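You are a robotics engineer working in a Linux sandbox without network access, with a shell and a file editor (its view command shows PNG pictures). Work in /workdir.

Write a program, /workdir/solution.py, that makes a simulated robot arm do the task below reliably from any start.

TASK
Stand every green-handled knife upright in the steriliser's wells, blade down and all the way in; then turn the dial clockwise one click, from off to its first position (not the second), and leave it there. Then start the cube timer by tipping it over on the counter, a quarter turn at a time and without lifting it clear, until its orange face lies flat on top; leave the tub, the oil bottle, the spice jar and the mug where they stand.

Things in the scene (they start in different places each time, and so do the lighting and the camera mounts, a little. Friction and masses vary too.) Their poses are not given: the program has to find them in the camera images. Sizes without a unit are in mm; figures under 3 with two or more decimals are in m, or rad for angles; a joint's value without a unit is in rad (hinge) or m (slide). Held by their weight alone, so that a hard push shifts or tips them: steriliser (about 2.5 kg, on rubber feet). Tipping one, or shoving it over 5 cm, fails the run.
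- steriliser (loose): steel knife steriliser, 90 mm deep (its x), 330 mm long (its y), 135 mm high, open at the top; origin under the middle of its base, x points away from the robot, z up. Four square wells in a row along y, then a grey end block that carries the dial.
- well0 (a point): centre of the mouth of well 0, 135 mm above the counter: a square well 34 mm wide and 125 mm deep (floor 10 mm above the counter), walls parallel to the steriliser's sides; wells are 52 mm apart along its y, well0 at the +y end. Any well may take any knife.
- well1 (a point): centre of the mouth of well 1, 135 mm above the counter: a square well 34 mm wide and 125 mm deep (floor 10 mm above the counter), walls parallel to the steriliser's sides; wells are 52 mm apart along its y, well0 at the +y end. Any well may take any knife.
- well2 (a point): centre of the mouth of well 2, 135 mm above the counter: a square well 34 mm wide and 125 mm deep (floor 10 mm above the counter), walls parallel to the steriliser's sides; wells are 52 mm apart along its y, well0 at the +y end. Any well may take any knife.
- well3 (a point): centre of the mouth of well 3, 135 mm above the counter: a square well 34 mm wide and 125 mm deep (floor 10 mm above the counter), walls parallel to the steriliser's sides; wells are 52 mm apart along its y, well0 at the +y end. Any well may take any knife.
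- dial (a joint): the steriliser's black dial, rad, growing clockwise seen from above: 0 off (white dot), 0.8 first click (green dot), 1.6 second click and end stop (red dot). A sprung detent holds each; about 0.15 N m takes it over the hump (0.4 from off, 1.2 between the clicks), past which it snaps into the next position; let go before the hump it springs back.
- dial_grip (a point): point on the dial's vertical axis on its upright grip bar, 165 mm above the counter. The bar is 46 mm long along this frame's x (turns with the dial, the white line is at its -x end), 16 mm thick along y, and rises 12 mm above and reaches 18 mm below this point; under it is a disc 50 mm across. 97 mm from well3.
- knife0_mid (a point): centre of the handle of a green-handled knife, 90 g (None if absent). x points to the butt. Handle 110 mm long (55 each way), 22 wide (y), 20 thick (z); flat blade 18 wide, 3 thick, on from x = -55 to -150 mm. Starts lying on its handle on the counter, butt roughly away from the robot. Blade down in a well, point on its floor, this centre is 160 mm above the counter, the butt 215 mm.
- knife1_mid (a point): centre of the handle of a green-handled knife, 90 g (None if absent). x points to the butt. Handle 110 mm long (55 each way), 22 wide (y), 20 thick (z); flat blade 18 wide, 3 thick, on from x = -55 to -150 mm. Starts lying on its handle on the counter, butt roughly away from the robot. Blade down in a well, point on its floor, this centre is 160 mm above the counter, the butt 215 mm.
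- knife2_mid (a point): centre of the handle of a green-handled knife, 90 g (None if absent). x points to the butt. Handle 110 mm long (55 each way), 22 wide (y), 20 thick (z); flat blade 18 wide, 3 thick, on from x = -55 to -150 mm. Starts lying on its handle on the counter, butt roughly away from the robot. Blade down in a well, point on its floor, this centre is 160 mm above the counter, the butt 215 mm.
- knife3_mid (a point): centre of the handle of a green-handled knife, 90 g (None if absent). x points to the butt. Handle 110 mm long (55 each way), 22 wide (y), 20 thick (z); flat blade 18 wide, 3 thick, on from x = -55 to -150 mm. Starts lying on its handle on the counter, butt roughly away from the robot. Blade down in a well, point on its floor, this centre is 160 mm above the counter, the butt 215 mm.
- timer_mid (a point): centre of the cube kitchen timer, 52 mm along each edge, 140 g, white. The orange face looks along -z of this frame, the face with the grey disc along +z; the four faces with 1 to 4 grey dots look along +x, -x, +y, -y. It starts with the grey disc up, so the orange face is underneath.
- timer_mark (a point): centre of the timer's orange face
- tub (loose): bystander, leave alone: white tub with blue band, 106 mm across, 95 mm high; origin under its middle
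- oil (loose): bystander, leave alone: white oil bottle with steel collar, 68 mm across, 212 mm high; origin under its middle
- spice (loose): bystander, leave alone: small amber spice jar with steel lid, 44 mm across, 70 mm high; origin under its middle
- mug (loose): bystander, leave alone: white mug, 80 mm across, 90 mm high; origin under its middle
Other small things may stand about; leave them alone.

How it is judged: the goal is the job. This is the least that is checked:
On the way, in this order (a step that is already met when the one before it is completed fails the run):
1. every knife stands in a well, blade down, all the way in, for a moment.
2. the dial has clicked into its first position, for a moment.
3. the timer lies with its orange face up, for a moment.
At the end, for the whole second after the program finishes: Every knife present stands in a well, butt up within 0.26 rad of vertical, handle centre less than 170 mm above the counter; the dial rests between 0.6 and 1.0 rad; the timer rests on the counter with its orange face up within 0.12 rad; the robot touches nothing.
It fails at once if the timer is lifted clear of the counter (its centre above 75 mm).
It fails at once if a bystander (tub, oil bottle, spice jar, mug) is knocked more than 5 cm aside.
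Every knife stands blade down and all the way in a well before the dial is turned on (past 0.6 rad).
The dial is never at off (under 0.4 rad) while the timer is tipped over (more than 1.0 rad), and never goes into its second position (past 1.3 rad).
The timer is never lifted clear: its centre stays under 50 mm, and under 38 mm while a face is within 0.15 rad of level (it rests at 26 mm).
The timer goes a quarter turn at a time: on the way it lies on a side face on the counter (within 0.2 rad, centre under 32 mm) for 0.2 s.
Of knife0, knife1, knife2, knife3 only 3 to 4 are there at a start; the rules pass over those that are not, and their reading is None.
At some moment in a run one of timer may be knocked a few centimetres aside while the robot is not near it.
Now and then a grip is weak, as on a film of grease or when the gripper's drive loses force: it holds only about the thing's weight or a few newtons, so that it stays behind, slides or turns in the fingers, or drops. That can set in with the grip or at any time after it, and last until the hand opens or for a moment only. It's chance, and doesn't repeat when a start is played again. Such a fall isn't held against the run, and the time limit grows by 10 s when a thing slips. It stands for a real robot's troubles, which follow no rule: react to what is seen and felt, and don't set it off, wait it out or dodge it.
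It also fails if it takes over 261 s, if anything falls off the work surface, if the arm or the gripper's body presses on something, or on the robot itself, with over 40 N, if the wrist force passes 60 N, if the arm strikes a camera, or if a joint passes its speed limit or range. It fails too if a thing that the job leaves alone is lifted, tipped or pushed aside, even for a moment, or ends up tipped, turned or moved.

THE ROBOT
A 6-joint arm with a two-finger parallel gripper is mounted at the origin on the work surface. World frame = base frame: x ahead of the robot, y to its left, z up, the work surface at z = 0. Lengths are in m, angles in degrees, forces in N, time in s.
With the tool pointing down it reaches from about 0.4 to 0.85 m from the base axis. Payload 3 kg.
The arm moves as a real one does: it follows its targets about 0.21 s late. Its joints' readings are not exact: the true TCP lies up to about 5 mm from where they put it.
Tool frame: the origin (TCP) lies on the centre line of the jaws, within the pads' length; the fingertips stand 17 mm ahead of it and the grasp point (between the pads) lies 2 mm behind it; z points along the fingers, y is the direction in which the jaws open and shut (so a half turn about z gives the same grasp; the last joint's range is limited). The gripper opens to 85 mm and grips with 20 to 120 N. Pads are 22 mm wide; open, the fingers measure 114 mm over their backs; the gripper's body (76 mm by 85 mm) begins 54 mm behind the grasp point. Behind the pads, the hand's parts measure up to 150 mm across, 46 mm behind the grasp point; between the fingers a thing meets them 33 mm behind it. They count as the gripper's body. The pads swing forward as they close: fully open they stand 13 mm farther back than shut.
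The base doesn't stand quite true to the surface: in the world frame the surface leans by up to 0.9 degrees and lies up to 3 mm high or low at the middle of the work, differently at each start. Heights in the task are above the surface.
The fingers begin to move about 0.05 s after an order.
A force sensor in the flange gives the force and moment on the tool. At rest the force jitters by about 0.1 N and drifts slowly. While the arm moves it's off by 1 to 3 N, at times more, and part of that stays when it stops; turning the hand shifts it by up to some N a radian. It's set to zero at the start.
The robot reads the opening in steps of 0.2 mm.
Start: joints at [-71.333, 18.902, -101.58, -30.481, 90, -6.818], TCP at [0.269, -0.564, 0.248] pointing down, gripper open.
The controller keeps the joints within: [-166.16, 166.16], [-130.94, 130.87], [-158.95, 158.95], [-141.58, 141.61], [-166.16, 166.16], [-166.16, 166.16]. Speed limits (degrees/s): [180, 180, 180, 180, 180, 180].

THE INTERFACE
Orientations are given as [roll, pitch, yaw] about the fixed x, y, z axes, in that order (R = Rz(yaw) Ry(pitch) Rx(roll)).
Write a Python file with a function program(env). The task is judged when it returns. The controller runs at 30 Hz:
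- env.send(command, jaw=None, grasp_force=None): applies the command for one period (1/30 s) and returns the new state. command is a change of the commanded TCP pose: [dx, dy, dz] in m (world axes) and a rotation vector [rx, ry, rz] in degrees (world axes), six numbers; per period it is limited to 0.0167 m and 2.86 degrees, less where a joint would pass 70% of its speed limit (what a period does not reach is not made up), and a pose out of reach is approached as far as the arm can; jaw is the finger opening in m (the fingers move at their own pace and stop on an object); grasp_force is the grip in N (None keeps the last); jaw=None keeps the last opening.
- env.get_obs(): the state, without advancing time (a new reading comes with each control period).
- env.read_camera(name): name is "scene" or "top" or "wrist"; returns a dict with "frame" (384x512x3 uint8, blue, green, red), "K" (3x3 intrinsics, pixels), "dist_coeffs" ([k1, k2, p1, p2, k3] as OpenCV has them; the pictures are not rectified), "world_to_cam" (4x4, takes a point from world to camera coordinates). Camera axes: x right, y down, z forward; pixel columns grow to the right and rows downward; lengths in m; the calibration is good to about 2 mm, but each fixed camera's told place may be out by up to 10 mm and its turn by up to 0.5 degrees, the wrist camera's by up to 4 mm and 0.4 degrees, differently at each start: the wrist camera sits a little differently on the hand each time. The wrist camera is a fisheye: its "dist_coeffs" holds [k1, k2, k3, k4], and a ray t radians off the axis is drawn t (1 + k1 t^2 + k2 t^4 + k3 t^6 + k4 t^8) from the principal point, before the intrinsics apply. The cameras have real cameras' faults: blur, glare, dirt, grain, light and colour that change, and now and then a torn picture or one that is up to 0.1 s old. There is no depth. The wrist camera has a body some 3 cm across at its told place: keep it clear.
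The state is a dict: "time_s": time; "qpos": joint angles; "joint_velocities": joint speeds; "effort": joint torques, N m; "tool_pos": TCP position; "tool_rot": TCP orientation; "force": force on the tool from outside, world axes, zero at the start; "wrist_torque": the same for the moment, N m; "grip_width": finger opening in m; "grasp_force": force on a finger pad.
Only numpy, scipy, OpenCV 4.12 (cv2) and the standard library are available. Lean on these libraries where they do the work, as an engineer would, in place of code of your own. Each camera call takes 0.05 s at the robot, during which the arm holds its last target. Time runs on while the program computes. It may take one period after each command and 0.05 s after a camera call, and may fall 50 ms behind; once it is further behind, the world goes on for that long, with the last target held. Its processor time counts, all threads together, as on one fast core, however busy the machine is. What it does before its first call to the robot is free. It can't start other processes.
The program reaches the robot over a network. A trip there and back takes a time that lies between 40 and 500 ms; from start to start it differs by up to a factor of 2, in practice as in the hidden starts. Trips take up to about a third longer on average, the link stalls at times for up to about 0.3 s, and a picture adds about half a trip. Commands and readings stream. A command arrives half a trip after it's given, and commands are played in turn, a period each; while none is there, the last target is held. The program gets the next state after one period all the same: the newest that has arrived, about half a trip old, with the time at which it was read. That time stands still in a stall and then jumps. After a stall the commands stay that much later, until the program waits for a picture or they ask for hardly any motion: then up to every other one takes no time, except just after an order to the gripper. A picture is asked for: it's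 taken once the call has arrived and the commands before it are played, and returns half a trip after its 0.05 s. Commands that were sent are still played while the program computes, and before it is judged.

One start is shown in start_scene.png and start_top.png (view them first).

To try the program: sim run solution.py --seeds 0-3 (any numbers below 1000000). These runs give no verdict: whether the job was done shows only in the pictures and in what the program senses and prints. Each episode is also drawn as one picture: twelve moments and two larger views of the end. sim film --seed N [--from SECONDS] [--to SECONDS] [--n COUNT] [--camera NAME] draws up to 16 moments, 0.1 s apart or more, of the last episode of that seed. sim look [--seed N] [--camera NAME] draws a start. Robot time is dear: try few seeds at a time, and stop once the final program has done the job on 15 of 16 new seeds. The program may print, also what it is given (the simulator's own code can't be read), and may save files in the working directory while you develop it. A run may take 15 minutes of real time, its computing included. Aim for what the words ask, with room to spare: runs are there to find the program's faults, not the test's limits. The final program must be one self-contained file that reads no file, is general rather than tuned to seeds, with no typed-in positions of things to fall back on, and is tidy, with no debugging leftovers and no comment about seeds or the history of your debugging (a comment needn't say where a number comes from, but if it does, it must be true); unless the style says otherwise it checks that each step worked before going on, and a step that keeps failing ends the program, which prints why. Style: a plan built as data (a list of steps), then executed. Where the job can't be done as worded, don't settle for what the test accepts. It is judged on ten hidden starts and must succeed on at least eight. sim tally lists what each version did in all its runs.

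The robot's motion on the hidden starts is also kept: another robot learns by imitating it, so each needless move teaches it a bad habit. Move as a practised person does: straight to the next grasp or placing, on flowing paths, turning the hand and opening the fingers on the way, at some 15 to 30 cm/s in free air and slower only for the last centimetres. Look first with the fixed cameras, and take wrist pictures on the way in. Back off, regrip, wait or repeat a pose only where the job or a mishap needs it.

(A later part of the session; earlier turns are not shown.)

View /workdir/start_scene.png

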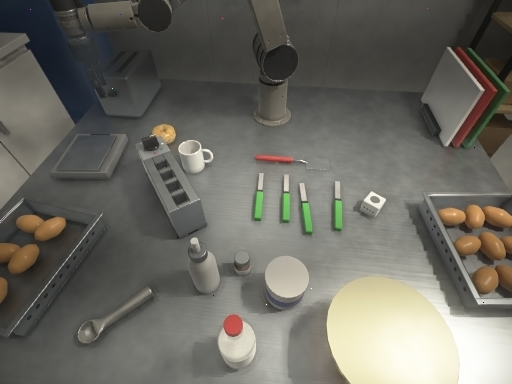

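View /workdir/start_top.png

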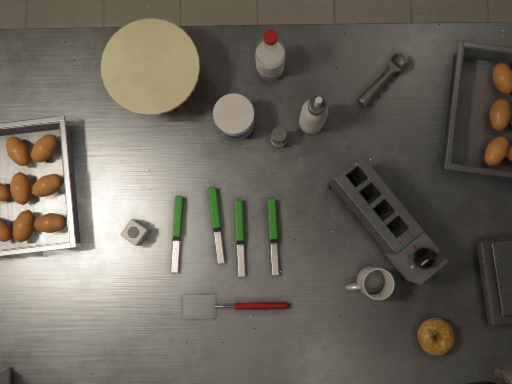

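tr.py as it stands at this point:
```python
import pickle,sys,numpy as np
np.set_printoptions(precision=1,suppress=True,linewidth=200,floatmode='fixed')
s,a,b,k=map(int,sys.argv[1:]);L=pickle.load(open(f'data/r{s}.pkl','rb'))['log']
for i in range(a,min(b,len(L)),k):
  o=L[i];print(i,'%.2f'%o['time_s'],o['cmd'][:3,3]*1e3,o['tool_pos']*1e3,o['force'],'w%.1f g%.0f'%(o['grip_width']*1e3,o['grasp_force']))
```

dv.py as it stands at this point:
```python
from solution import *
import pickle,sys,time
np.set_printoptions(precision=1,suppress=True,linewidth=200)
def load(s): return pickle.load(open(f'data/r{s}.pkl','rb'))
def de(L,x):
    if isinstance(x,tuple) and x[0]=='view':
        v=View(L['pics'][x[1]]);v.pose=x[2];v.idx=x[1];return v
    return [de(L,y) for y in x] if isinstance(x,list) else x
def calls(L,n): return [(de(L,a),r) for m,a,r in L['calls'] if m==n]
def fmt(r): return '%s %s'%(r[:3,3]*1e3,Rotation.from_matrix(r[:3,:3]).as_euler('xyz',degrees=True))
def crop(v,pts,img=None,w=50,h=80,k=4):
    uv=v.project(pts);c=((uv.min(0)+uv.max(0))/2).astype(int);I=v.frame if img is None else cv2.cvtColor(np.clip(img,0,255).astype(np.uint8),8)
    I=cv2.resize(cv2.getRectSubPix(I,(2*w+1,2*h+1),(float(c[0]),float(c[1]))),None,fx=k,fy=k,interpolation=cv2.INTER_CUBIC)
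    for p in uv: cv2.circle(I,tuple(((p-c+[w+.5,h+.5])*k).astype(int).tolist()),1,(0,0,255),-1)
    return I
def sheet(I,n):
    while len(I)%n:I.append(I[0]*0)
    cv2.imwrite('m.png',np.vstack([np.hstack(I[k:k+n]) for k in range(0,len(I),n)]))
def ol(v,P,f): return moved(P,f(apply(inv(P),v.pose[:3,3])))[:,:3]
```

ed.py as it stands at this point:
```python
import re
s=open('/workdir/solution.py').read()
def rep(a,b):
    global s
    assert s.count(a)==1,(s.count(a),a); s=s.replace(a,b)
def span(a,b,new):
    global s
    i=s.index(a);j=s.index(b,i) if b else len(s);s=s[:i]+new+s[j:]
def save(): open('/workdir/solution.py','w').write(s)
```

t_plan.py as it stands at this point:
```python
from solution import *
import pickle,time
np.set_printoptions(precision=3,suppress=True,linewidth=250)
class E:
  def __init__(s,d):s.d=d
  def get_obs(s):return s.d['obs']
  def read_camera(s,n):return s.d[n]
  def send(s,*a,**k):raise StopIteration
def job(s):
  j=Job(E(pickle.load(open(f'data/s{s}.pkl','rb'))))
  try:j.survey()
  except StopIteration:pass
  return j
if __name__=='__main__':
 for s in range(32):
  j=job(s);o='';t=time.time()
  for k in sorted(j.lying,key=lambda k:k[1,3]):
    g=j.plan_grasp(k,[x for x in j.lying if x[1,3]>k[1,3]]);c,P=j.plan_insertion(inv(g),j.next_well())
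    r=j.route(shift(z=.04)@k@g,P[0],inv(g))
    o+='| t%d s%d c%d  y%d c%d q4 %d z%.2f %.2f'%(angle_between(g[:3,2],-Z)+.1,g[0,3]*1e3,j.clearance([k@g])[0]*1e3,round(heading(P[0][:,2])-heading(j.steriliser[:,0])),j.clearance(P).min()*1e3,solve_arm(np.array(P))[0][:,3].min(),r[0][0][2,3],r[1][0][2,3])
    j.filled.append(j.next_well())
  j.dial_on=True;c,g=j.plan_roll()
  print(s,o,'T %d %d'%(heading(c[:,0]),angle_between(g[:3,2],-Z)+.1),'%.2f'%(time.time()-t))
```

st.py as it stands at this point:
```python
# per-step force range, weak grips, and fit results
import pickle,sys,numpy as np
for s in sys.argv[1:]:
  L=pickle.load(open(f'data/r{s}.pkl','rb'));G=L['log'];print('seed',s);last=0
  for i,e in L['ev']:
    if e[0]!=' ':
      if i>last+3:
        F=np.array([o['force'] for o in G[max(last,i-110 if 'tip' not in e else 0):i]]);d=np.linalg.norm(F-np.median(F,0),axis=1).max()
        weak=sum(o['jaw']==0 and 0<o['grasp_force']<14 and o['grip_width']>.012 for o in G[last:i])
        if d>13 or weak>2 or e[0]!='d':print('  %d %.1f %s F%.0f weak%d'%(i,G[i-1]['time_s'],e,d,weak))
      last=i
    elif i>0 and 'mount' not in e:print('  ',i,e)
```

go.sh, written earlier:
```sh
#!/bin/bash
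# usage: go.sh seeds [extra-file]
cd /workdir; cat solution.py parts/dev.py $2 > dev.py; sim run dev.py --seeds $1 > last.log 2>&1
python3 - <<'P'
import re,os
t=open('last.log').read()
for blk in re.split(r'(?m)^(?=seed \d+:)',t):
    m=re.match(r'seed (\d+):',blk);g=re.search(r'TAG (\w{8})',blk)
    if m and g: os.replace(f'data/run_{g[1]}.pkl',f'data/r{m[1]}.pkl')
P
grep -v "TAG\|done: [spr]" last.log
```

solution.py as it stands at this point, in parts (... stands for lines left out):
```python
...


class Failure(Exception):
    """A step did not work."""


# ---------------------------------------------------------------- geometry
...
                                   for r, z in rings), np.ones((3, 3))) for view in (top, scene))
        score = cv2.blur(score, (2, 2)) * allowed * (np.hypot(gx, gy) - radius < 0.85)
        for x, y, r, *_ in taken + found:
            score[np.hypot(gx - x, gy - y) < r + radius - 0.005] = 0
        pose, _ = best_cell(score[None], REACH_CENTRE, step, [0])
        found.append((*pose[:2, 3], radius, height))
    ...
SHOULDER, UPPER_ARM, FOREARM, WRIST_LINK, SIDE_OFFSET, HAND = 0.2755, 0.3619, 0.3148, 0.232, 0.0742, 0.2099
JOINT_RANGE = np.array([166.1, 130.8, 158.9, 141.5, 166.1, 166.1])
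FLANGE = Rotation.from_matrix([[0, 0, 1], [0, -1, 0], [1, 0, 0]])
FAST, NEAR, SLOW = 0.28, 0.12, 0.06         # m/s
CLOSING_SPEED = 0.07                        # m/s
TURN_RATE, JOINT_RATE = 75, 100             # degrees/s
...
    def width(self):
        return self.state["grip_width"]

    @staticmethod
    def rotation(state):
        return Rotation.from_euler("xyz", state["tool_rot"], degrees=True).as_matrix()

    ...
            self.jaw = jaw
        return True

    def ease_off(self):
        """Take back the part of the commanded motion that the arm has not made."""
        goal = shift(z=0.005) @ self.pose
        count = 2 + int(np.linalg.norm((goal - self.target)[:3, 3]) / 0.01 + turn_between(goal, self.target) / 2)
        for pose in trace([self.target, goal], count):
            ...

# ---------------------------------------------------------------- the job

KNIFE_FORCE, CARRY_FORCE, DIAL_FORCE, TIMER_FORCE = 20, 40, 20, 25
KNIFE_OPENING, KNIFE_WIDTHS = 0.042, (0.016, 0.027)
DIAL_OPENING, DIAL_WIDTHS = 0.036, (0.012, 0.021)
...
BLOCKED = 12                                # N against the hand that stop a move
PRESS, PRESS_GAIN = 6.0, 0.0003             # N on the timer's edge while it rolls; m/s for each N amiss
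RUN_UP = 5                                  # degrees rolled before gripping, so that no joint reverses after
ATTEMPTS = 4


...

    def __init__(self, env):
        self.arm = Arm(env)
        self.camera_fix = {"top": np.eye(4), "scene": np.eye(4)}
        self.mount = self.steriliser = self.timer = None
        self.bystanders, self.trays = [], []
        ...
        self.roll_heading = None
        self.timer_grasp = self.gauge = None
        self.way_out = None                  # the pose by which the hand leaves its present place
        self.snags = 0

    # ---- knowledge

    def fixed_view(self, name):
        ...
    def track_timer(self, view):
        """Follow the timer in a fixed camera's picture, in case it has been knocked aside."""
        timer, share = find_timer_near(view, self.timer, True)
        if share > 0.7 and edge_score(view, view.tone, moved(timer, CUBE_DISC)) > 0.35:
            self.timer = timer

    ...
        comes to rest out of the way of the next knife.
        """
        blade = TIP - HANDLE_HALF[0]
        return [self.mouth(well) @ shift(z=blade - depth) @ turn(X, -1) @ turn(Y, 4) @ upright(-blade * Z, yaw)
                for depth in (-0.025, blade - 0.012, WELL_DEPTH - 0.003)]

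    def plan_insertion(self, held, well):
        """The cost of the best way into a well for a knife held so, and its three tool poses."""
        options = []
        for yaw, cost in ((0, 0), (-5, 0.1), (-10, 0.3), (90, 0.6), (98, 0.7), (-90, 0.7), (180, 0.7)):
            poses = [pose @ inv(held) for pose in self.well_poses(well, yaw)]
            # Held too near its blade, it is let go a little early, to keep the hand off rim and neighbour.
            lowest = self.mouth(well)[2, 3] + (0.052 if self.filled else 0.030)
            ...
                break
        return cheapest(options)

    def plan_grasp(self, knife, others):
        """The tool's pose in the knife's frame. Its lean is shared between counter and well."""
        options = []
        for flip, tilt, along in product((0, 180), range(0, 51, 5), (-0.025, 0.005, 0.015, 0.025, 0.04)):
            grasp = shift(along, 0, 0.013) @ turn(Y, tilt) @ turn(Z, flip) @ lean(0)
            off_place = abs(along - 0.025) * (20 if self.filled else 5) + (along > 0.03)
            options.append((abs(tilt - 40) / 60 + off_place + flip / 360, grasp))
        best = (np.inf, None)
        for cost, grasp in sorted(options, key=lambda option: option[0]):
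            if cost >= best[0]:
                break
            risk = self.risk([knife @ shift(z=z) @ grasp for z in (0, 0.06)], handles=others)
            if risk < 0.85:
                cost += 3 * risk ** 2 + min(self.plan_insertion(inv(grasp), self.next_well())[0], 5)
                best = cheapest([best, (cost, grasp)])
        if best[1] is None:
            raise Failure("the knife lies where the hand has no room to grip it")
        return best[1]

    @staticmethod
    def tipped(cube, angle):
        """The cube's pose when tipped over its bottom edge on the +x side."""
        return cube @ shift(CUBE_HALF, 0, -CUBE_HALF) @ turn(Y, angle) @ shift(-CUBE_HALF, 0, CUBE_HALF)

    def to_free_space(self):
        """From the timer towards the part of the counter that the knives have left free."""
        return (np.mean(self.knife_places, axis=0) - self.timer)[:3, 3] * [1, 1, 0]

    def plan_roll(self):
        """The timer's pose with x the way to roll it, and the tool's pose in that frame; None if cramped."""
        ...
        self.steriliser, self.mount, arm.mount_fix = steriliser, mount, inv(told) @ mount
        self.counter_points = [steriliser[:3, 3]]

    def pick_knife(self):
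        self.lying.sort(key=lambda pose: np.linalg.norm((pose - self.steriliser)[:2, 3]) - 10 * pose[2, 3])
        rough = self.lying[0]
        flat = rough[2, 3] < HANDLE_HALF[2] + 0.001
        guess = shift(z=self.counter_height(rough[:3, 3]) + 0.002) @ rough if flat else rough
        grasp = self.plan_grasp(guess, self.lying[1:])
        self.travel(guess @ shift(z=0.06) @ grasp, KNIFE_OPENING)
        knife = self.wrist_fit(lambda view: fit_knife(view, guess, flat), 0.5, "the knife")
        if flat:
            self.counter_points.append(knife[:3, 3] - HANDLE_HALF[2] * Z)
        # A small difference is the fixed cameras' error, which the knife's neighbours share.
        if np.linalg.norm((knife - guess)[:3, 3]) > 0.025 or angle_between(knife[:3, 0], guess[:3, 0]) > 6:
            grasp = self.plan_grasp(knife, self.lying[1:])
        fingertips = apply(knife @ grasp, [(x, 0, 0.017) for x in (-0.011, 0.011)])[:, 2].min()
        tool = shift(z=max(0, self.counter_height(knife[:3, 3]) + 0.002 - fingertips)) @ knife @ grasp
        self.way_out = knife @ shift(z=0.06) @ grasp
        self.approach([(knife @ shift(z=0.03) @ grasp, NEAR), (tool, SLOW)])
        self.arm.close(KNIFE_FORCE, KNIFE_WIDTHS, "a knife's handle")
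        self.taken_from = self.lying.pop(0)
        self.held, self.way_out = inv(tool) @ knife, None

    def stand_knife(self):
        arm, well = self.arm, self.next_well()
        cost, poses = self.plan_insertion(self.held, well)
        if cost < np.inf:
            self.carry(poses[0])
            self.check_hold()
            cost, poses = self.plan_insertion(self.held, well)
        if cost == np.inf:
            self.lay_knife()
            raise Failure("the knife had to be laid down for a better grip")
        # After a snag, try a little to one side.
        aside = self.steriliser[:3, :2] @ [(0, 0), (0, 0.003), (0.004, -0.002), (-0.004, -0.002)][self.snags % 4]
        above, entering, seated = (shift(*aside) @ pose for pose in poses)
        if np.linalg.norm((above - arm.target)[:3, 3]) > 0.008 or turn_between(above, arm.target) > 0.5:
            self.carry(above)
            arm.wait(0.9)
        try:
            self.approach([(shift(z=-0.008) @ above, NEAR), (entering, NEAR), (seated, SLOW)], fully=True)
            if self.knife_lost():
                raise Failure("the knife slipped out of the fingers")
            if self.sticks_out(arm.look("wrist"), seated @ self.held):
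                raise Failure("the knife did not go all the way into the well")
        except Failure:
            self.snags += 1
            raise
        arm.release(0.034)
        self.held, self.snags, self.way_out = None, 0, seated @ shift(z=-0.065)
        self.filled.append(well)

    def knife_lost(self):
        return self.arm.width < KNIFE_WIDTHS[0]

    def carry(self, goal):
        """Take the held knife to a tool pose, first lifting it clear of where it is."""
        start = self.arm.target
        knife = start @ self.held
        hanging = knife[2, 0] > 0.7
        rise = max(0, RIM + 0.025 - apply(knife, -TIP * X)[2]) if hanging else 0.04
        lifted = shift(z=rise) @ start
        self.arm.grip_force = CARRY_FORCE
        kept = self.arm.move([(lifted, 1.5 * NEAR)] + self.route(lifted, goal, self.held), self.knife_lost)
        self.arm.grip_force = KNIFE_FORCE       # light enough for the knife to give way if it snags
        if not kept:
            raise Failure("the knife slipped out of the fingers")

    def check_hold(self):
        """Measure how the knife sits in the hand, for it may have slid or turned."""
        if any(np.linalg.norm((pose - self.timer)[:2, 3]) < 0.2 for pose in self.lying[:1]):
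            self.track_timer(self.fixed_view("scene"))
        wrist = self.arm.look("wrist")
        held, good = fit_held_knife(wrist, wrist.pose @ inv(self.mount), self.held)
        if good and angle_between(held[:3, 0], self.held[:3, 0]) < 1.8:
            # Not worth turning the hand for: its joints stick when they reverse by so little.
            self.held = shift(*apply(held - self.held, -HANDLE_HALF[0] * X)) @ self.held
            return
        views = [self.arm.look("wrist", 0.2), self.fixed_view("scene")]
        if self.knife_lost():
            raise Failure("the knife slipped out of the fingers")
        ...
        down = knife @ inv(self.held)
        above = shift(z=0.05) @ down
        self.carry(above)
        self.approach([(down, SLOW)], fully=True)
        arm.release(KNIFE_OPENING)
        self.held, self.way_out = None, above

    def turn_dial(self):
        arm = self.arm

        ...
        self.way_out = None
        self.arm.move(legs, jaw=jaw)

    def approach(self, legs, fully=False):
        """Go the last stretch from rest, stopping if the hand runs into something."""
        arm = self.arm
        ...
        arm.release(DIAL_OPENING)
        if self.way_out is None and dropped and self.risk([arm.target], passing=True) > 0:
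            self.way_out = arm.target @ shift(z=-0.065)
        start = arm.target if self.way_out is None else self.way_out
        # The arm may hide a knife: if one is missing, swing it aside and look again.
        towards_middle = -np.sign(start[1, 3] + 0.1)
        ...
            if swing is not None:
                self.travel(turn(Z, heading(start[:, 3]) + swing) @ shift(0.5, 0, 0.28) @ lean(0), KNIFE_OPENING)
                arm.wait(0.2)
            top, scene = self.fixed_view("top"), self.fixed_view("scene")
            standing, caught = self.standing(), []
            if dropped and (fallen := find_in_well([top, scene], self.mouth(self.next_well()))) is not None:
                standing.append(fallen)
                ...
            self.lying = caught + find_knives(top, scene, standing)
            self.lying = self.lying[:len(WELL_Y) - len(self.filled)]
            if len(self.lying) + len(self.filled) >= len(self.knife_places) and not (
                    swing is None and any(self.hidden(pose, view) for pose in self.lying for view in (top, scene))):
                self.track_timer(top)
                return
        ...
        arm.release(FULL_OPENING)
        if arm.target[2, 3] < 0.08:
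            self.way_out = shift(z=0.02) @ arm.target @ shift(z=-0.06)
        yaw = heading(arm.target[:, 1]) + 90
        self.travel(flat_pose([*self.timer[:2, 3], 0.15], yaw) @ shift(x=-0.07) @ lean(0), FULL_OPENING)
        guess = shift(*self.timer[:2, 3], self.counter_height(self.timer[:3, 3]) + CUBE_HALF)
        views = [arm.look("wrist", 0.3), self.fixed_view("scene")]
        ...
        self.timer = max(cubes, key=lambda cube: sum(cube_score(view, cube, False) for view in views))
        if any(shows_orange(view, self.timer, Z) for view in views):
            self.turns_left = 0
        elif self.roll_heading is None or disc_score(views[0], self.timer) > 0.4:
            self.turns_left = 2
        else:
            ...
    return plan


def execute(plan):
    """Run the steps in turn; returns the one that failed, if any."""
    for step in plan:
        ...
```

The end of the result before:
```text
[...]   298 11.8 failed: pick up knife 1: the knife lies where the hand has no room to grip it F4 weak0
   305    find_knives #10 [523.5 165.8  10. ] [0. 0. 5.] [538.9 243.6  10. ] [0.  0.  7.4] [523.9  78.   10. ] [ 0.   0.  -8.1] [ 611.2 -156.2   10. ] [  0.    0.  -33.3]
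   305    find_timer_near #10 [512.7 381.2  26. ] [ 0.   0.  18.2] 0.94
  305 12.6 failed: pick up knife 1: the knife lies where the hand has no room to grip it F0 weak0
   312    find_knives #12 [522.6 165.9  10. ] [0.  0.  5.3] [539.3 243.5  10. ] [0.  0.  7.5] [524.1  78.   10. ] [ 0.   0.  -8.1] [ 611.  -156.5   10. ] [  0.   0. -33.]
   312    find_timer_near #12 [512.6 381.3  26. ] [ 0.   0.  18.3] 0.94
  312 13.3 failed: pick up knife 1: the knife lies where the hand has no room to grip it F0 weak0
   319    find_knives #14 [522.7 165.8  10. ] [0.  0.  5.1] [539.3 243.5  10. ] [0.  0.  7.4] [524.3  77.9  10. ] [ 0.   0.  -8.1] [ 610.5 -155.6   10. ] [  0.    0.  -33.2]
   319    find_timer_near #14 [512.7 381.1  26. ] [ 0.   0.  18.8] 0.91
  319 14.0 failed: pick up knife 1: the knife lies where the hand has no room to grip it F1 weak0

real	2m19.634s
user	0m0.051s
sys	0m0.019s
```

```bash
cd /workdir; python3 tr.py 8 780 860 4; echo; python3 tr.py 7 310 375 6; echo; python3 tr.py 7 615 665 5;  python3 -c "
from dv import *
I=[]
for s,ks in ((9,(7,8)),(8,(7,8,9,14,15)),(6,(9,11,12,17)),(7,(6,7,9,10,12))):
  L=load(s)
  for k in ks:
    p=L['pics'][k];f=p['frame']
    if p['name']=='scene':f=cv2.resize(f[90:330,90:410],(512,384))
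    if p['name']=='top':f=cv2.resize(f[60:340,100:473],(512,384))
    I.append(cv2.putText((255*(f/255)**.7).astype(np.uint8),f'{s}:{k}',(5,25),0,.8,(0,0,255),2))
sheet(I,4)"
```

View /workdir/m.png

```text
780 29.80 [ 628.4 -198.7  285.7] [ 628.6 -198.8  315.8] [-0.9  1.8  1.6] w18.7 g42
784 29.93 [ 628.4 -198.7  269.7] [ 628.7 -198.9  301.7] [-1.6  2.9  1.6] w18.7 g42
788 30.07 [ 628.4 -198.7  253.7] [ 628.7 -199.0  286.2] [-0.9  3.4  2.1] w18.7 g42
792 30.20 [ 628.4 -198.7  237.7] [ 628.7 -199.0  270.4] [-1.2  2.4  1.5] w18.7 g42
796 30.33 [ 628.4 -198.7  222.9] [ 628.7 -199.0  254.5] [-1.6  3.2  2.3] w18.7 g42
800 30.47 [ 628.4 -198.7  211.9] [ 628.7 -199.0  238.8] [-1.7  3.1  1.9] w18.7 g42
804 30.60 [ 628.4 -198.7  203.7] [ 628.6 -199.0  224.7] [-0.8  2.6  0.9] w18.7 g42
808 30.73 [ 628.4 -198.7  195.7] [ 628.6 -199.0  213.8] [-0.8  2.5  0.6] w18.7 g42
812 30.87 [ 628.4 -198.7  189.7] [ 628.4 -199.7  209.2] [-3.7  9.2 39.0] w18.7 g45

310 12.21 [ 656.1 -219.0  298.5] [ 657.5 -219.6  344.3] [-0.3  2.2 -0.6] w20.5 g25
316 12.41 [ 656.1 -219.0  274.5] [ 657.0 -219.5  321.4] [-1.0  1.8 -1.8] w20.5 g25
322 12.61 [ 656.1 -219.0  251.7] [ 656.6 -219.4  296.8] [ 0.0  1.6 -2.4] w20.5 g25
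328 12.81 [ 656.1 -219.0  236.5] [ 655.9 -219.2  271.7] [-1.0  1.7 -1.1] w20.5 g25
334 13.01 [ 656.1 -219.0  224.5] [ 654.7 -218.9  248.7] [-0.7  1.3 -1.8] w20.5 g25
340 13.21 [ 656.1 -219.0  213.0] [ 655.6 -219.2  235.4] [-0.9  1.5 -1.9] w20.5 g25
346 13.41 [ 656.1 -219.0  207.7] [ 655.9 -219.2  223.5] [-0.8  1.4 -1.6] w20.5 g25
352 13.61 [ 656.1 -219.0  207.5] [ 656.0 -219.3  213.4] [-1.1  2.2  0.6] w20.5 g25
358 13.81 [ 656.1 -219.0  207.5] [ 656.1 -219.8  211.2] [-0.9  1.6 11.6] w20.5 g25
364 14.01 [ 656.1 -219.4  211.2] [ 656.1 -219.9  211.1] [-1.1  2.2 12.9] w20.5 g25
370 14.21 [ 656.1 -219.8  216.2] [ 656.0 -220.0  211.1] [-0.9  1.5 10.6] w20.5 g25

615 23.02 [ 654.2 -219.7  319.8] [ 654.2 -217.6  348.1] [-1.1  1.5 -1.9] w19.7 g40
620 23.18 [ 654.2 -219.7  299.8] [ 654.4 -219.5  330.0] [-1.0  2.3 -1.2] w19.7 g40
625 23.35 [ 654.2 -219.7  279.8] [ 654.3 -219.9  309.5] [-0.9  1.2 -1.9] w19.7 g40
630 23.52 [ 654.2 -219.7  260.1] [ 653.5 -219.8  287.9] [-0.2  1.7 -1.8] w19.7 g40
635 23.68 [ 654.2 -219.7  244.3] [ 652.4 -219.4  266.2] [-0.4  1.7 -1.7] w19.7 g40
640 23.85 [ 654.2 -219.7  233.6] [ 653.3 -219.7  250.6] [-0.8  1.9 -2.2] w19.7 g40
645 24.02 [ 654.2 -219.7  223.6] [ 654.1 -220.0  241.7] [-3.8  3.2 25.5] w19.7 g41
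650 24.18 [ 654.2 -219.8  228.4] [ 653.8 -219.9  228.8] [-0.4  1.9 -1.2] w19.7 g40
655 24.35 [ 654.1 -219.9  242.9] [ 653.9 -219.9  226.7] [-1.2  2.5 -1.4] w19.7 g40
660 24.52 [ 654.1 -220.0  246.7] [ 655.0 -220.2  237.1] [-1.0  1.5 -2.7] w19.7 g40
```

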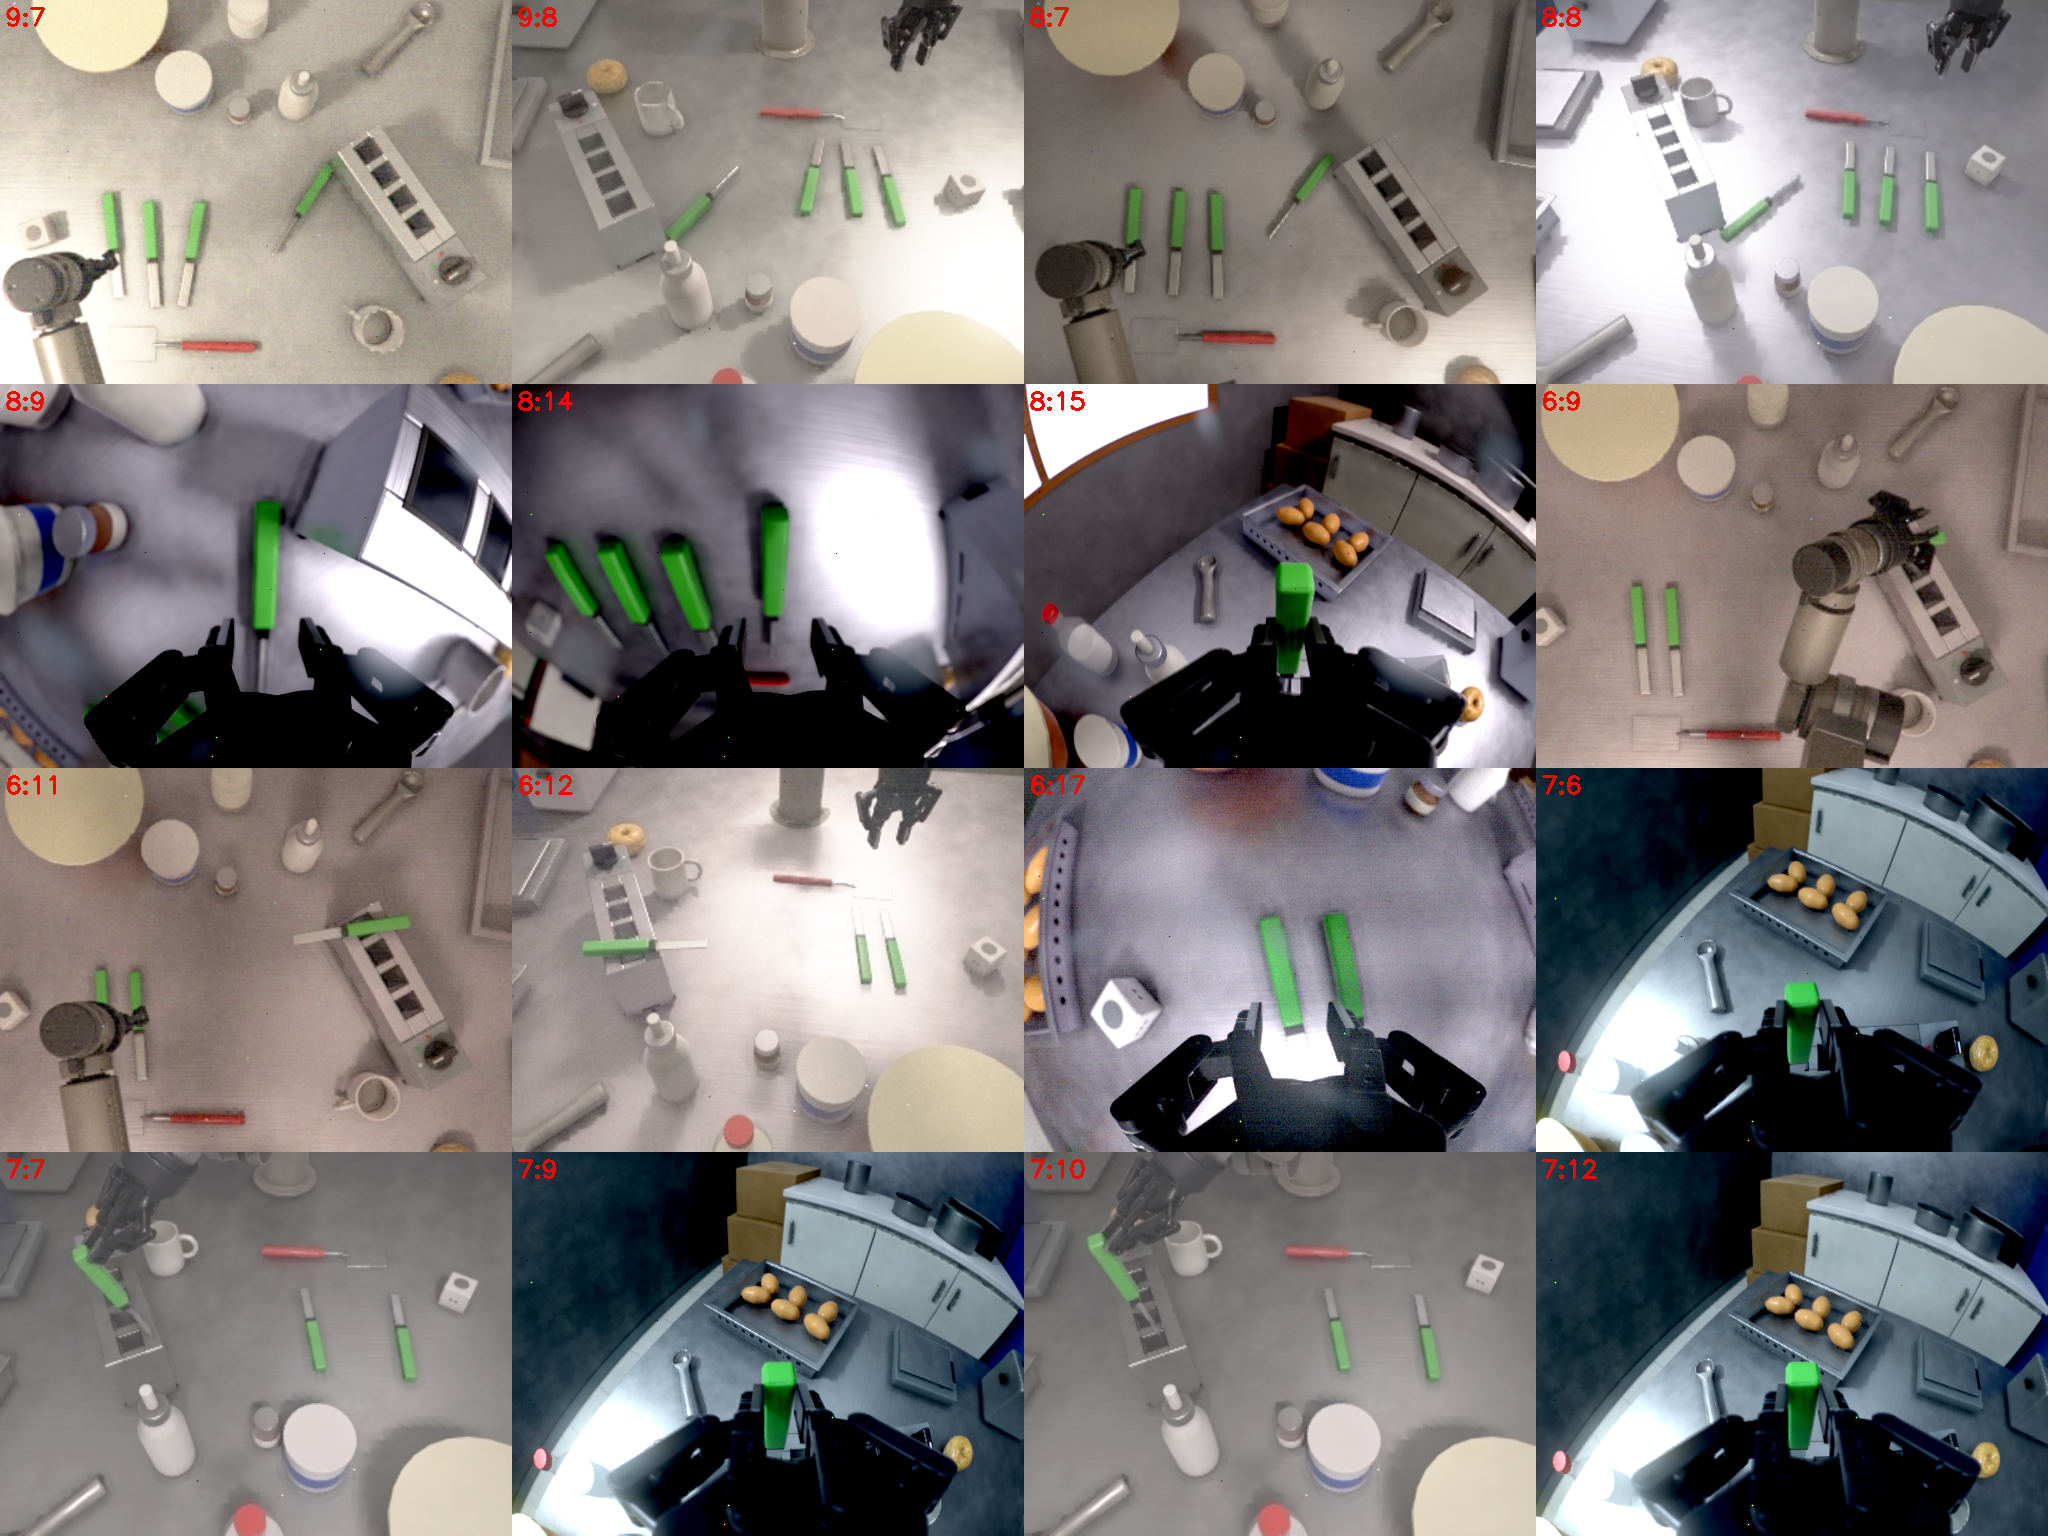

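```bash
cd /workdir; python3 - <<'E'
from ed import *
rep("KNIFE_FORCE, CARRY_FORCE, DIAL_FORCE, TIMER_FORCE = 20, 40, 20, 25","KNIFE_FORCE, DIAL_FORCE, TIMER_FORCE = 20, 20, 25       # light grips, which give way if a thing snags")
span("        self.arm.grip_force = CARRY","            raise Failure(\"the knife slipped out of the fingers\")\n\n    def check","        if not self.arm.move([(lifted, 1.5 * NEAR)] + self.route(lifted, goal, self.held), self.knife_lost):\n")
rep("< r + radius - 0.005]","< r + min(radius, 0.04) - 0.008]")
rep("share > 0.7 and edge_score","share > 0.85 and edge_score")
rep("FAST, NEAR, SLOW = 0.28, 0.12, 0.06         # m/s","FAST, NEAR, SLOW, CREEP = 0.28, 0.12, 0.06, 0.014       # m/s")
rep("shift(z=blade - depth) @","shift(-0.001, 0, blade - depth) @")
span("    def plan_grasp","    @staticmethod\n    def tipped",'''    def plan_grasp(self, knife, others):
        """The tool's pose in the knife's frame, or None if there is no room.

        The quarter turn that stands the knife up is shared: the hand leans over the butt at the
        counter, and the other way at the well.
        """
        options = []
        for roll, flip, tilt, along in product((0, 20, -20), (0, 180), (*range(-40, 20, 10), *range(20, 51, 5)),
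                                               (-0.04, -0.02, 0.005, 0.015, 0.025, 0.04)):
            off_place = abs(along - 0.025) * (20 if self.filled else 5) + (along > 0.03)
            options.append((abs(tilt - 40) / 60 + off_place + flip / 360 + abs(roll) / 3, roll, flip, tilt, along))
        best = (np.inf, None)
        for cost, roll, flip, tilt, along in sorted(options):
            if cost >= best[0]:
                break
            grasp = shift(x=along) @ turn(X, roll) @ shift(z=0.013) @ turn(Y, tilt) @ turn(Z, flip) @ lean(0)
            risk = self.risk([knife @ grasp, knife @ self.backed_off(grasp, 0.06)], handles=others)
            if risk < 0.75:
                insertion = np.inf if roll else self.plan_insertion(inv(grasp), self.next_well())[0]
                best = cheapest([best, (cost + 3 * risk ** 2 + min(insertion, 3), grasp)])
        return best[1]

    @staticmethod
    def backed_off(grasp, distance):
        """A grasp in the knife's frame, drawn back square to the knife and to the jaws."""
        return shift(*distance * unit(grasp[:3, 3] * [0, 1, 1])) @ grasp

''')
span("    def pick_knife","    def knife_lost",'''    def pick_knife(self):
        self.lying.sort(key=lambda pose: np.linalg.norm((pose - self.steriliser)[:2, 3]) - 10 * pose[2, 3])
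        for rough in self.lying:
            others = [pose for pose in self.lying if pose is not rough]
            flat = rough[2, 3] < HANDLE_HALF[2] + 0.001
            guess = shift(z=self.counter_height(rough[:3, 3]) + 0.002) @ rough if flat else rough
            if (grasp := self.plan_grasp(guess, others)) is not None:
                break
        else:
            raise Failure("the knife lies where the hand has no room to grip it")
        self.travel(guess @ self.backed_off(grasp, 0.06), KNIFE_OPENING)
        knife = self.wrist_fit(lambda view: fit_knife(view, guess, flat), 0.5, "the knife")
        self.unsure = not any(rough is place for place in self.knife_places)
        if flat:
            knife = self.rest_on_counter(knife)
        # A small difference is the fixed cameras' error, which the knife's neighbours share.
        if np.linalg.norm((knife - guess)[:3, 3]) > 0.025 or angle_between(knife[:3, 0], guess[:3, 0]) > 6:
            self.unsure = True
            if (grasp := self.plan_grasp(knife, others)) is None:
                raise Failure("the knife lies where the hand has no room to grip it")
        fingertips = apply(knife @ grasp, list(product((-0.011, 0.011), (-0.022, 0.022), [0.017])))[:, 2].min()
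        tool = shift(z=max(0, self.counter_height(knife[:3, 3]) + 0.002 - fingertips)) @ knife @ grasp
        self.way_out = knife @ self.backed_off(grasp, 0.06)
        self.approach([(knife @ self.backed_off(grasp, 0.03), NEAR), (tool, SLOW if flat else 2 * CREEP)])
        self.arm.close(KNIFE_FORCE, KNIFE_WIDTHS, "a knife's handle")
        self.lying, self.taken_from, self.held, self.way_out = others, rough, inv(tool) @ knife, None

    def rest_on_counter(self, knife):
        """One picture says little about distance: move the knife along its ray towards the counter."""
        seen = knife[2, 3] - HANDLE_HALF[2]
        if not self.unsure:
            self.counter_points.append(knife[:3, 3] - HANDLE_HALF[2] * Z)
        ray = (knife - self.arm.target @ self.mount)[:3, 3]
        trust = 0.25 if self.unsure else 0.6
        return shift(*ray / ray[2] * (1 - trust) * (self.counter_height(knife[:3, 3]) - seen)) @ knife

    def stand_knife(self):
        arm, well = self.arm, self.next_well()
        cost, poses = self.plan_insertion(self.held, well)
        if cost < np.inf:
            self.carry(poses[0])
            self.check_hold()
            cost, poses = self.plan_insertion(self.held, well)
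        if cost == np.inf:
            self.lay_knife()
            raise Failure("the knife had to be laid down for a better grip", understood=True)
        # After a snag, try a little to one side.
        aside = self.steriliser[:3, :2] @ [(0, 0), (-0.004, 0), (0.003, 0.003), (0.003, -0.003)][self.snags % 4]
        above, entering, seated = (shift(*aside) @ pose for pose in poses)
        if np.linalg.norm((above - arm.target)[:3, 3]) > 0.008 or turn_between(above, arm.target) > 0.5:
            self.carry(above)
            arm.wait(0.9)
        try:
            self.approach([(shift(z=-0.008) @ above, NEAR), (entering, NEAR), (seated, CREEP if self.unsure else SLOW)],
                          lands=True)
            if self.knife_lost():
                raise Failure("the knife slipped out of the fingers")
            if self.sticks_out(arm.look("wrist"), arm.target @ self.held):
                raise Failure("the knife did not go all the way into the well")
        except Failure:
            self.snags, self.unsure = self.snags + 1, True
            raise
        arm.release(0.034)
        self.held, self.snags, self.way_out = None, 0, arm.target @ shift(z=-0.065)
        self.filled.append(well)

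''')
rep('''        """The cost of the best way into a well for a knife held so, and its three tool poses."""
''','''        """The cost of the best way into a well for a knife held so, and its three tool poses."""
        if abs(held[1, 1]) < 0.98:           # gripped askew
            return np.inf, None
''')
rep('''    """A step did not work."""
''','''    """A step did not work; `understood` if how things now stand is known without a new look."""

    def __init__(self, reason, understood=False):
        super().__init__(reason)
        self.understood = understood
''')
rep("        self.snags = 0\n\n","        self.unsure = False                  # whether the knife at hand has had a mishap\n        self.snags = 0\n\n")
rep("""            self.held = shift(*apply(held - self.held, -HANDLE_HALF[0] * X)) @ self.held
            return
""","""            # What looks like a small slide is mostly a misjudged distance, as seen from here too.
            ray = apply(held, -HANDLE_HALF[0] * X) - self.mount[:3, 3]
            farther = 1.3 * (inv(self.held) @ held)[0, 3] * unit(ray)
            self.held = shift(*apply(held - self.held, -HANDLE_HALF[0] * X) + farther) @ self.held
            return
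        self.unsure = True
""")
rep("self.held[:3, 0]) < 1.8:","self.held[:3, 0]) < 1.8 and np.linalg.norm((held - self.held)[:3, 3]) < 0.005:")
rep("angle_between(held[:3, 0], self.held[:3, 0]) < 1.8","turn_between(held, self.held) < 1.8")
rep("self.approach([(down, SLOW)], fully=True)","self.approach([(down, SLOW)], lands=True)")
rep("        self.held, self.way_out = None, above\n","        self.held, self.way_out = None, above\n        self.lying.append(shift(z=HANDLE_HALF[2] - knife[2, 3]) @ knife)\n")
span("    def approach","    def sweep",'''    def approach(self, legs, lands=False):
        """Go the last stretch from rest, stopping if the hand runs into something.

        If it `lands` a thing, contact close to the goal is arrival. Returns the force gauge.
        """
        arm = self.arm
        arm.wait(3 * DT)
        arm.resting.append(arm.state)
        gauge = arm.force_gauge()

        def blocked():
            return np.linalg.norm(gauge()) > BLOCKED

        if arm.move(legs, blocked):
            arm.wait(1.0 if lands else 0.1, lambda: arm.arrived() or blocked())
        if blocked():
            landed = lands and np.linalg.norm((arm.pose - legs[-1][0])[:3, 3]) < 0.009
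            arm.ease_off(0.002 if landed else 0.005)
            if not landed:
                raise Failure("the hand ran into something on its way in")
        return gauge

''')
rep("def ease_off(self):","def ease_off(self, rise):");rep("that the arm has not made.","that the arm has not made, and rise a little.");rep("goal = shift(z=0.005) @ self.pose","goal = shift(z=rise) @ self.pose")
span("        start = arm.target if self.way_out is None","            top, scene = self.fixed_view(\"top\"), self.fixed_view(\"scene\")\n            standing",'''        # The arm may hide a knife: if one is missing, take it aside and look again.
        for aside in (None, self.home, turn(Z, 45) @ shift(0.5, 0, 0.28) @ lean(0)):
            if aside is not None:
                self.travel(aside, KNIFE_OPENING)
''')
rep("swing is None and any","aside is None and any")
rep("        self.camera_fix = {","        self.home = self.arm.target          # out of the fixed cameras' way\n        self.camera_fix = {")
rep("""        yaw = heading(arm.target[:, 1]) + 90
""","""        if self.roll_heading is None:
            self.travel(turn(Z, heading(self.timer[:, 3]) - 40) @ shift(0.5, 0, 0.28) @ lean(0), FULL_OPENING)
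            arm.wait(0.3)
            self.timer, _ = find_timer(self.fixed_view("top"), self.fixed_view("scene"), self.steriliser_circles())
            return
        yaw = heading(arm.target[:, 1]) + 90
""")
rep("elif self.roll_heading is None or disc_score","elif disc_score")
span("def execute",None,'''def execute(plan, job, failures):
    """Run the steps in turn. After one that fails, take stock and leave the rest to a new plan."""
    for step in plan:
        try:
            step.run()
        except Failure as failure:
            print(f"failed: {step.name}: {failure}")
            failures[step.name] += 1
            if failures[step.name] == ATTEMPTS:
                raise Failure(f"'{step.name}' has failed {ATTEMPTS} times") from failure
            if not failure.understood:
                job.recover()
            return
        print(f"done: {step.name}")


def program(env):
    job, failures = Job(env), Counter()
    try:
        while plan := make_plan(job):
            execute(plan, job, failures)
    except Failure as failure:
        print(f"giving up: {failure}")
    else:
        print("the job is done")
''')
rep("ATTEMPTS = 4","ATTEMPTS = 5")
save()
E
cat > t7.py <<'E'
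from t_plan import *
rng=np.random.default_rng(0);n=[0,0,0];T=[]
for s in (0,12,18,26,29):
  j=job(s);print(np.array(j.bystanders)[:,:2].ravel().round(2))
  for k in range(25):
    K=flat_pose([rng.uniform(.45,.7),rng.uniform(-.42,-.05),.01],rng.uniform(-180,180))
    P=apply(inv(j.steriliser)@K,np.outer(np.linspace(-.15,.055,12),X));d=(np.abs(P[:,:2])-[.045,.165]).max(1)
    if d.min()<.011:continue
    t=time.time();g=j.plan_grasp(K,[]);T.append(time.time()-t)
    i=2 if g is None else int(j.plan_insertion(inv(g),0)[0]==np.inf);n[i]+=1
    if i==2:print('  none',K[:2,3],round(heading(K[:,0])),d[-4].round(3))
print(n,max(T))
print(job(9).plan_grasp(flat_pose([.611,-.15,.01],-33),[]))
E
python3 t7.py;  time ./go.sh 7-10 inj.py; python3 st.py 7 8 9 10| grep -v "read_dial\|find_ster\|timer_near"
```

```text
[ 0.92  0.29  0.79  0.1   0.32 -0.26  0.8  -0.11  0.74  0.  ]
  none [ 0.649 -0.335] -161 0.021
[ 0.9   0.27  0.81  0.08  0.34 -0.26  0.77 -0.1   0.75  0.  ]
[ 0.91  0.29  0.8   0.11  0.33 -0.28  0.8  -0.14  0.75  0.  ]
  none [ 0.695 -0.202] -65 0.025
[ 0.89  0.26  0.77  0.1   0.33 -0.25  0.79 -0.14  0.72 -0.01]
[ 0.89  0.27  0.79  0.09  0.33 -0.29  0.79 -0.14  0.75 -0.  ]
[39, 13, 2] 0.2930316925048828
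[[ 0.94  -0.     0.342  0.005]
 [ 0.    -1.    -0.     0.   ]
 [ 0.342  0.    -0.94   0.013]
 [ 0.     0.     0.     1.   ]]
seed 7: ran (59.54 s, 0.82 s of it while the program computed)
  peaks (forces smoothed over 0.04 s; joint_speed as a share of its limit): {'wrist_N': 28.95, 'joint_speed': 0.55}
     48.6 INJECT timer loose 78
     58.1 the job is done
seed 8: ran (66.25 s, 0.74 s of it while the program computed)
  peaks (forces smoothed over 0.04 s; joint_speed as a share of its limit): {'wrist_N': 30.81, 'joint_speed': 0.56}
     56.1 INJECT timer loose 105
     64.8 the job is done
seed 9: ran (70.68 s, 0.93 s of it while the program computed)
  peaks (forces smoothed over 0.04 s; joint_speed as a share of its limit): {'wrist_N': 12.88, 'joint_speed': 0.55}
     60.2 INJECT timer loose 96
     69.2 the job is done
seed 10: ran (56.78 s, 0.64 s of it while the program computed)
  peaks (forces smoothed over 0.04 s; joint_speed as a share of its limit): {'wrist_N': 28.93, 'joint_speed': 0.54}
     45.2 INJECT timer loose 60
     55.3 the job is done
4 run
seed 7
   116    fit_knife #4 [535.1   6.1  11.9] [0. 0. 6.] 0.91
   237    fit_held_knife #5 [ 0.3 -0.  -0.2] [ 0.  -0.3 -0. ] 1.00
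   378    fit_knife #7 [559.9  78.   12.6] [-0.   0.   9.4] 0.95
   503    fit_held_knife #9 [ 6.8  0.  -0.5] [ 0.  -2.3 -0. ] 1.00
   509    find_held_knife #11 [12.5  0.  -3.9] [ 0. -3.  0.] 0.77
   509    fit_held_knife #11 [-10.6   0.    0.4] [0.  1.6 0. ] 1.00
  662 24.6 done: stand knife 2 in a well F1 weak4
   741    fit_knife #13 [566.8 245.3  12.7] [ 0.  -0.   0.8] 1.00
   878    fit_held_knife #14 [-1.4  0.   0.2] [-0.   0.3 -0. ] 1.00
  1349 48.6 INJECT timer loose 78 F22 weak1
   1391    disc_score #20 0.73
  1391 50.0 done: tip the timer onto its side F14 weak0
  1632 58.1 done: tip the timer orange face up F30 weak1
seed 8
   112    fit_knife #4 [565.8  -4.5  12.6] [ 0.  0. -5.] 0.92
   231    fit_held_knife #5 [ 1.4 -0.  -0.2] [-0.  -0.5 -0. ] 1.00
   365    fit_knife #7 [526.3  77.7  10.7] [-0.  -0.   2.6] 0.97
   492    fit_held_knife #8 [ 0.7 -0.  -0.2] [ 0.  -0.4 -0. ] 1.00
   633    fit_knife #10 [530.7 152.4  10.9] [ 0.  -0.  -2.7] 0.91
   767    fit_held_knife #12 [ 0.2 -0.  -0.3] [-0.  -0.5  0. ] 1.00
   920    fit_knife #14 [534.4 240.6  11.2] [ 0.  -0.  -1.8] 0.92
   1062    fit_held_knife #15 [-0.5 -0.  -0.1] [0.  0.1 0. ] 1.00
  1567 56.1 INJECT timer loose 105 F23 weak1
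   1582    disc_score #21 0.65
  1823 64.8 done: tip the timer orange face up F31 weak1
seed 9
   117    fit_knife #4 [563.1   8.1  14.8] [0.  0.  4.4] 0.97
   237    fit_held_knife #5 [ 1.6  0.  -0.4] [-0.  -0.2  0. ] 1.00
   376    fit_knife #7 [527.5  78.   13.4] [ 0.   0.  -8.8] 0.99
   503    fit_held_knife #8 [ 1.4 -0.  -0.3] [-0.  -0.1 -0. ] 1.00
   648    fit_knife #10 [527.  167.1  13.4] [-0.   0.   5.1] 0.97
   783    fit_held_knife #12 [ 1.4  0.  -0.3] [ 0.  -0.1 -0. ] 1.00
   939    fit_knife #14 [542.6 245.2  12.8] [-0.   0.   7.7] 1.00
   1082    fit_held_knife #15 [ 4.2  0.  -1.6] [ 0.  -4.1  0. ] 1.00
   1088    find_held_knife #17 [ 0.6 -0.  -5. ] [ 0. -3.  0.] 0.73
   1088    fit_held_knife #17 [-3.6  0.  -0.2] [-0.  -0.4  0. ] 1.00
  1408 50.7 done: turn the dial one click F14 weak1
  1686 60.2 INJECT timer loose 96 F12 weak0
   1710    disc_score #23 0.53
seed 10
   126    fit_knife #4 [542.3  88.6  13.3] [0.  0.  7.4] 0.92
   253    fit_held_knife #5 [ 0.8  0.  -0.1] [-0.  0. -0.] 1.00
   397    fit_knife #7 [553.4 165.2  15.6] [-0.  0.  6.] 0.92
   527    fit_held_knife #9 [ 0.6  0.  -0.2] [ 0.  -0.2 -0. ] 1.00
   680    fit_knife #11 [528.2 244.8  14.4] [-0.   0.   7.8] 0.98
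   819    fit_held_knife #12 [ 1.1  0.  -0.2] [ 0.  -0.1 -0. ] 1.00
  1271 45.2 INJECT timer loose 60 F10 weak0
   1331    disc_score #18 0.71
  1572 55.3 done: tip the timer orange face up F28 weak1

real	1m41.240s
user	0m0.059s
sys	0m0.021s
```

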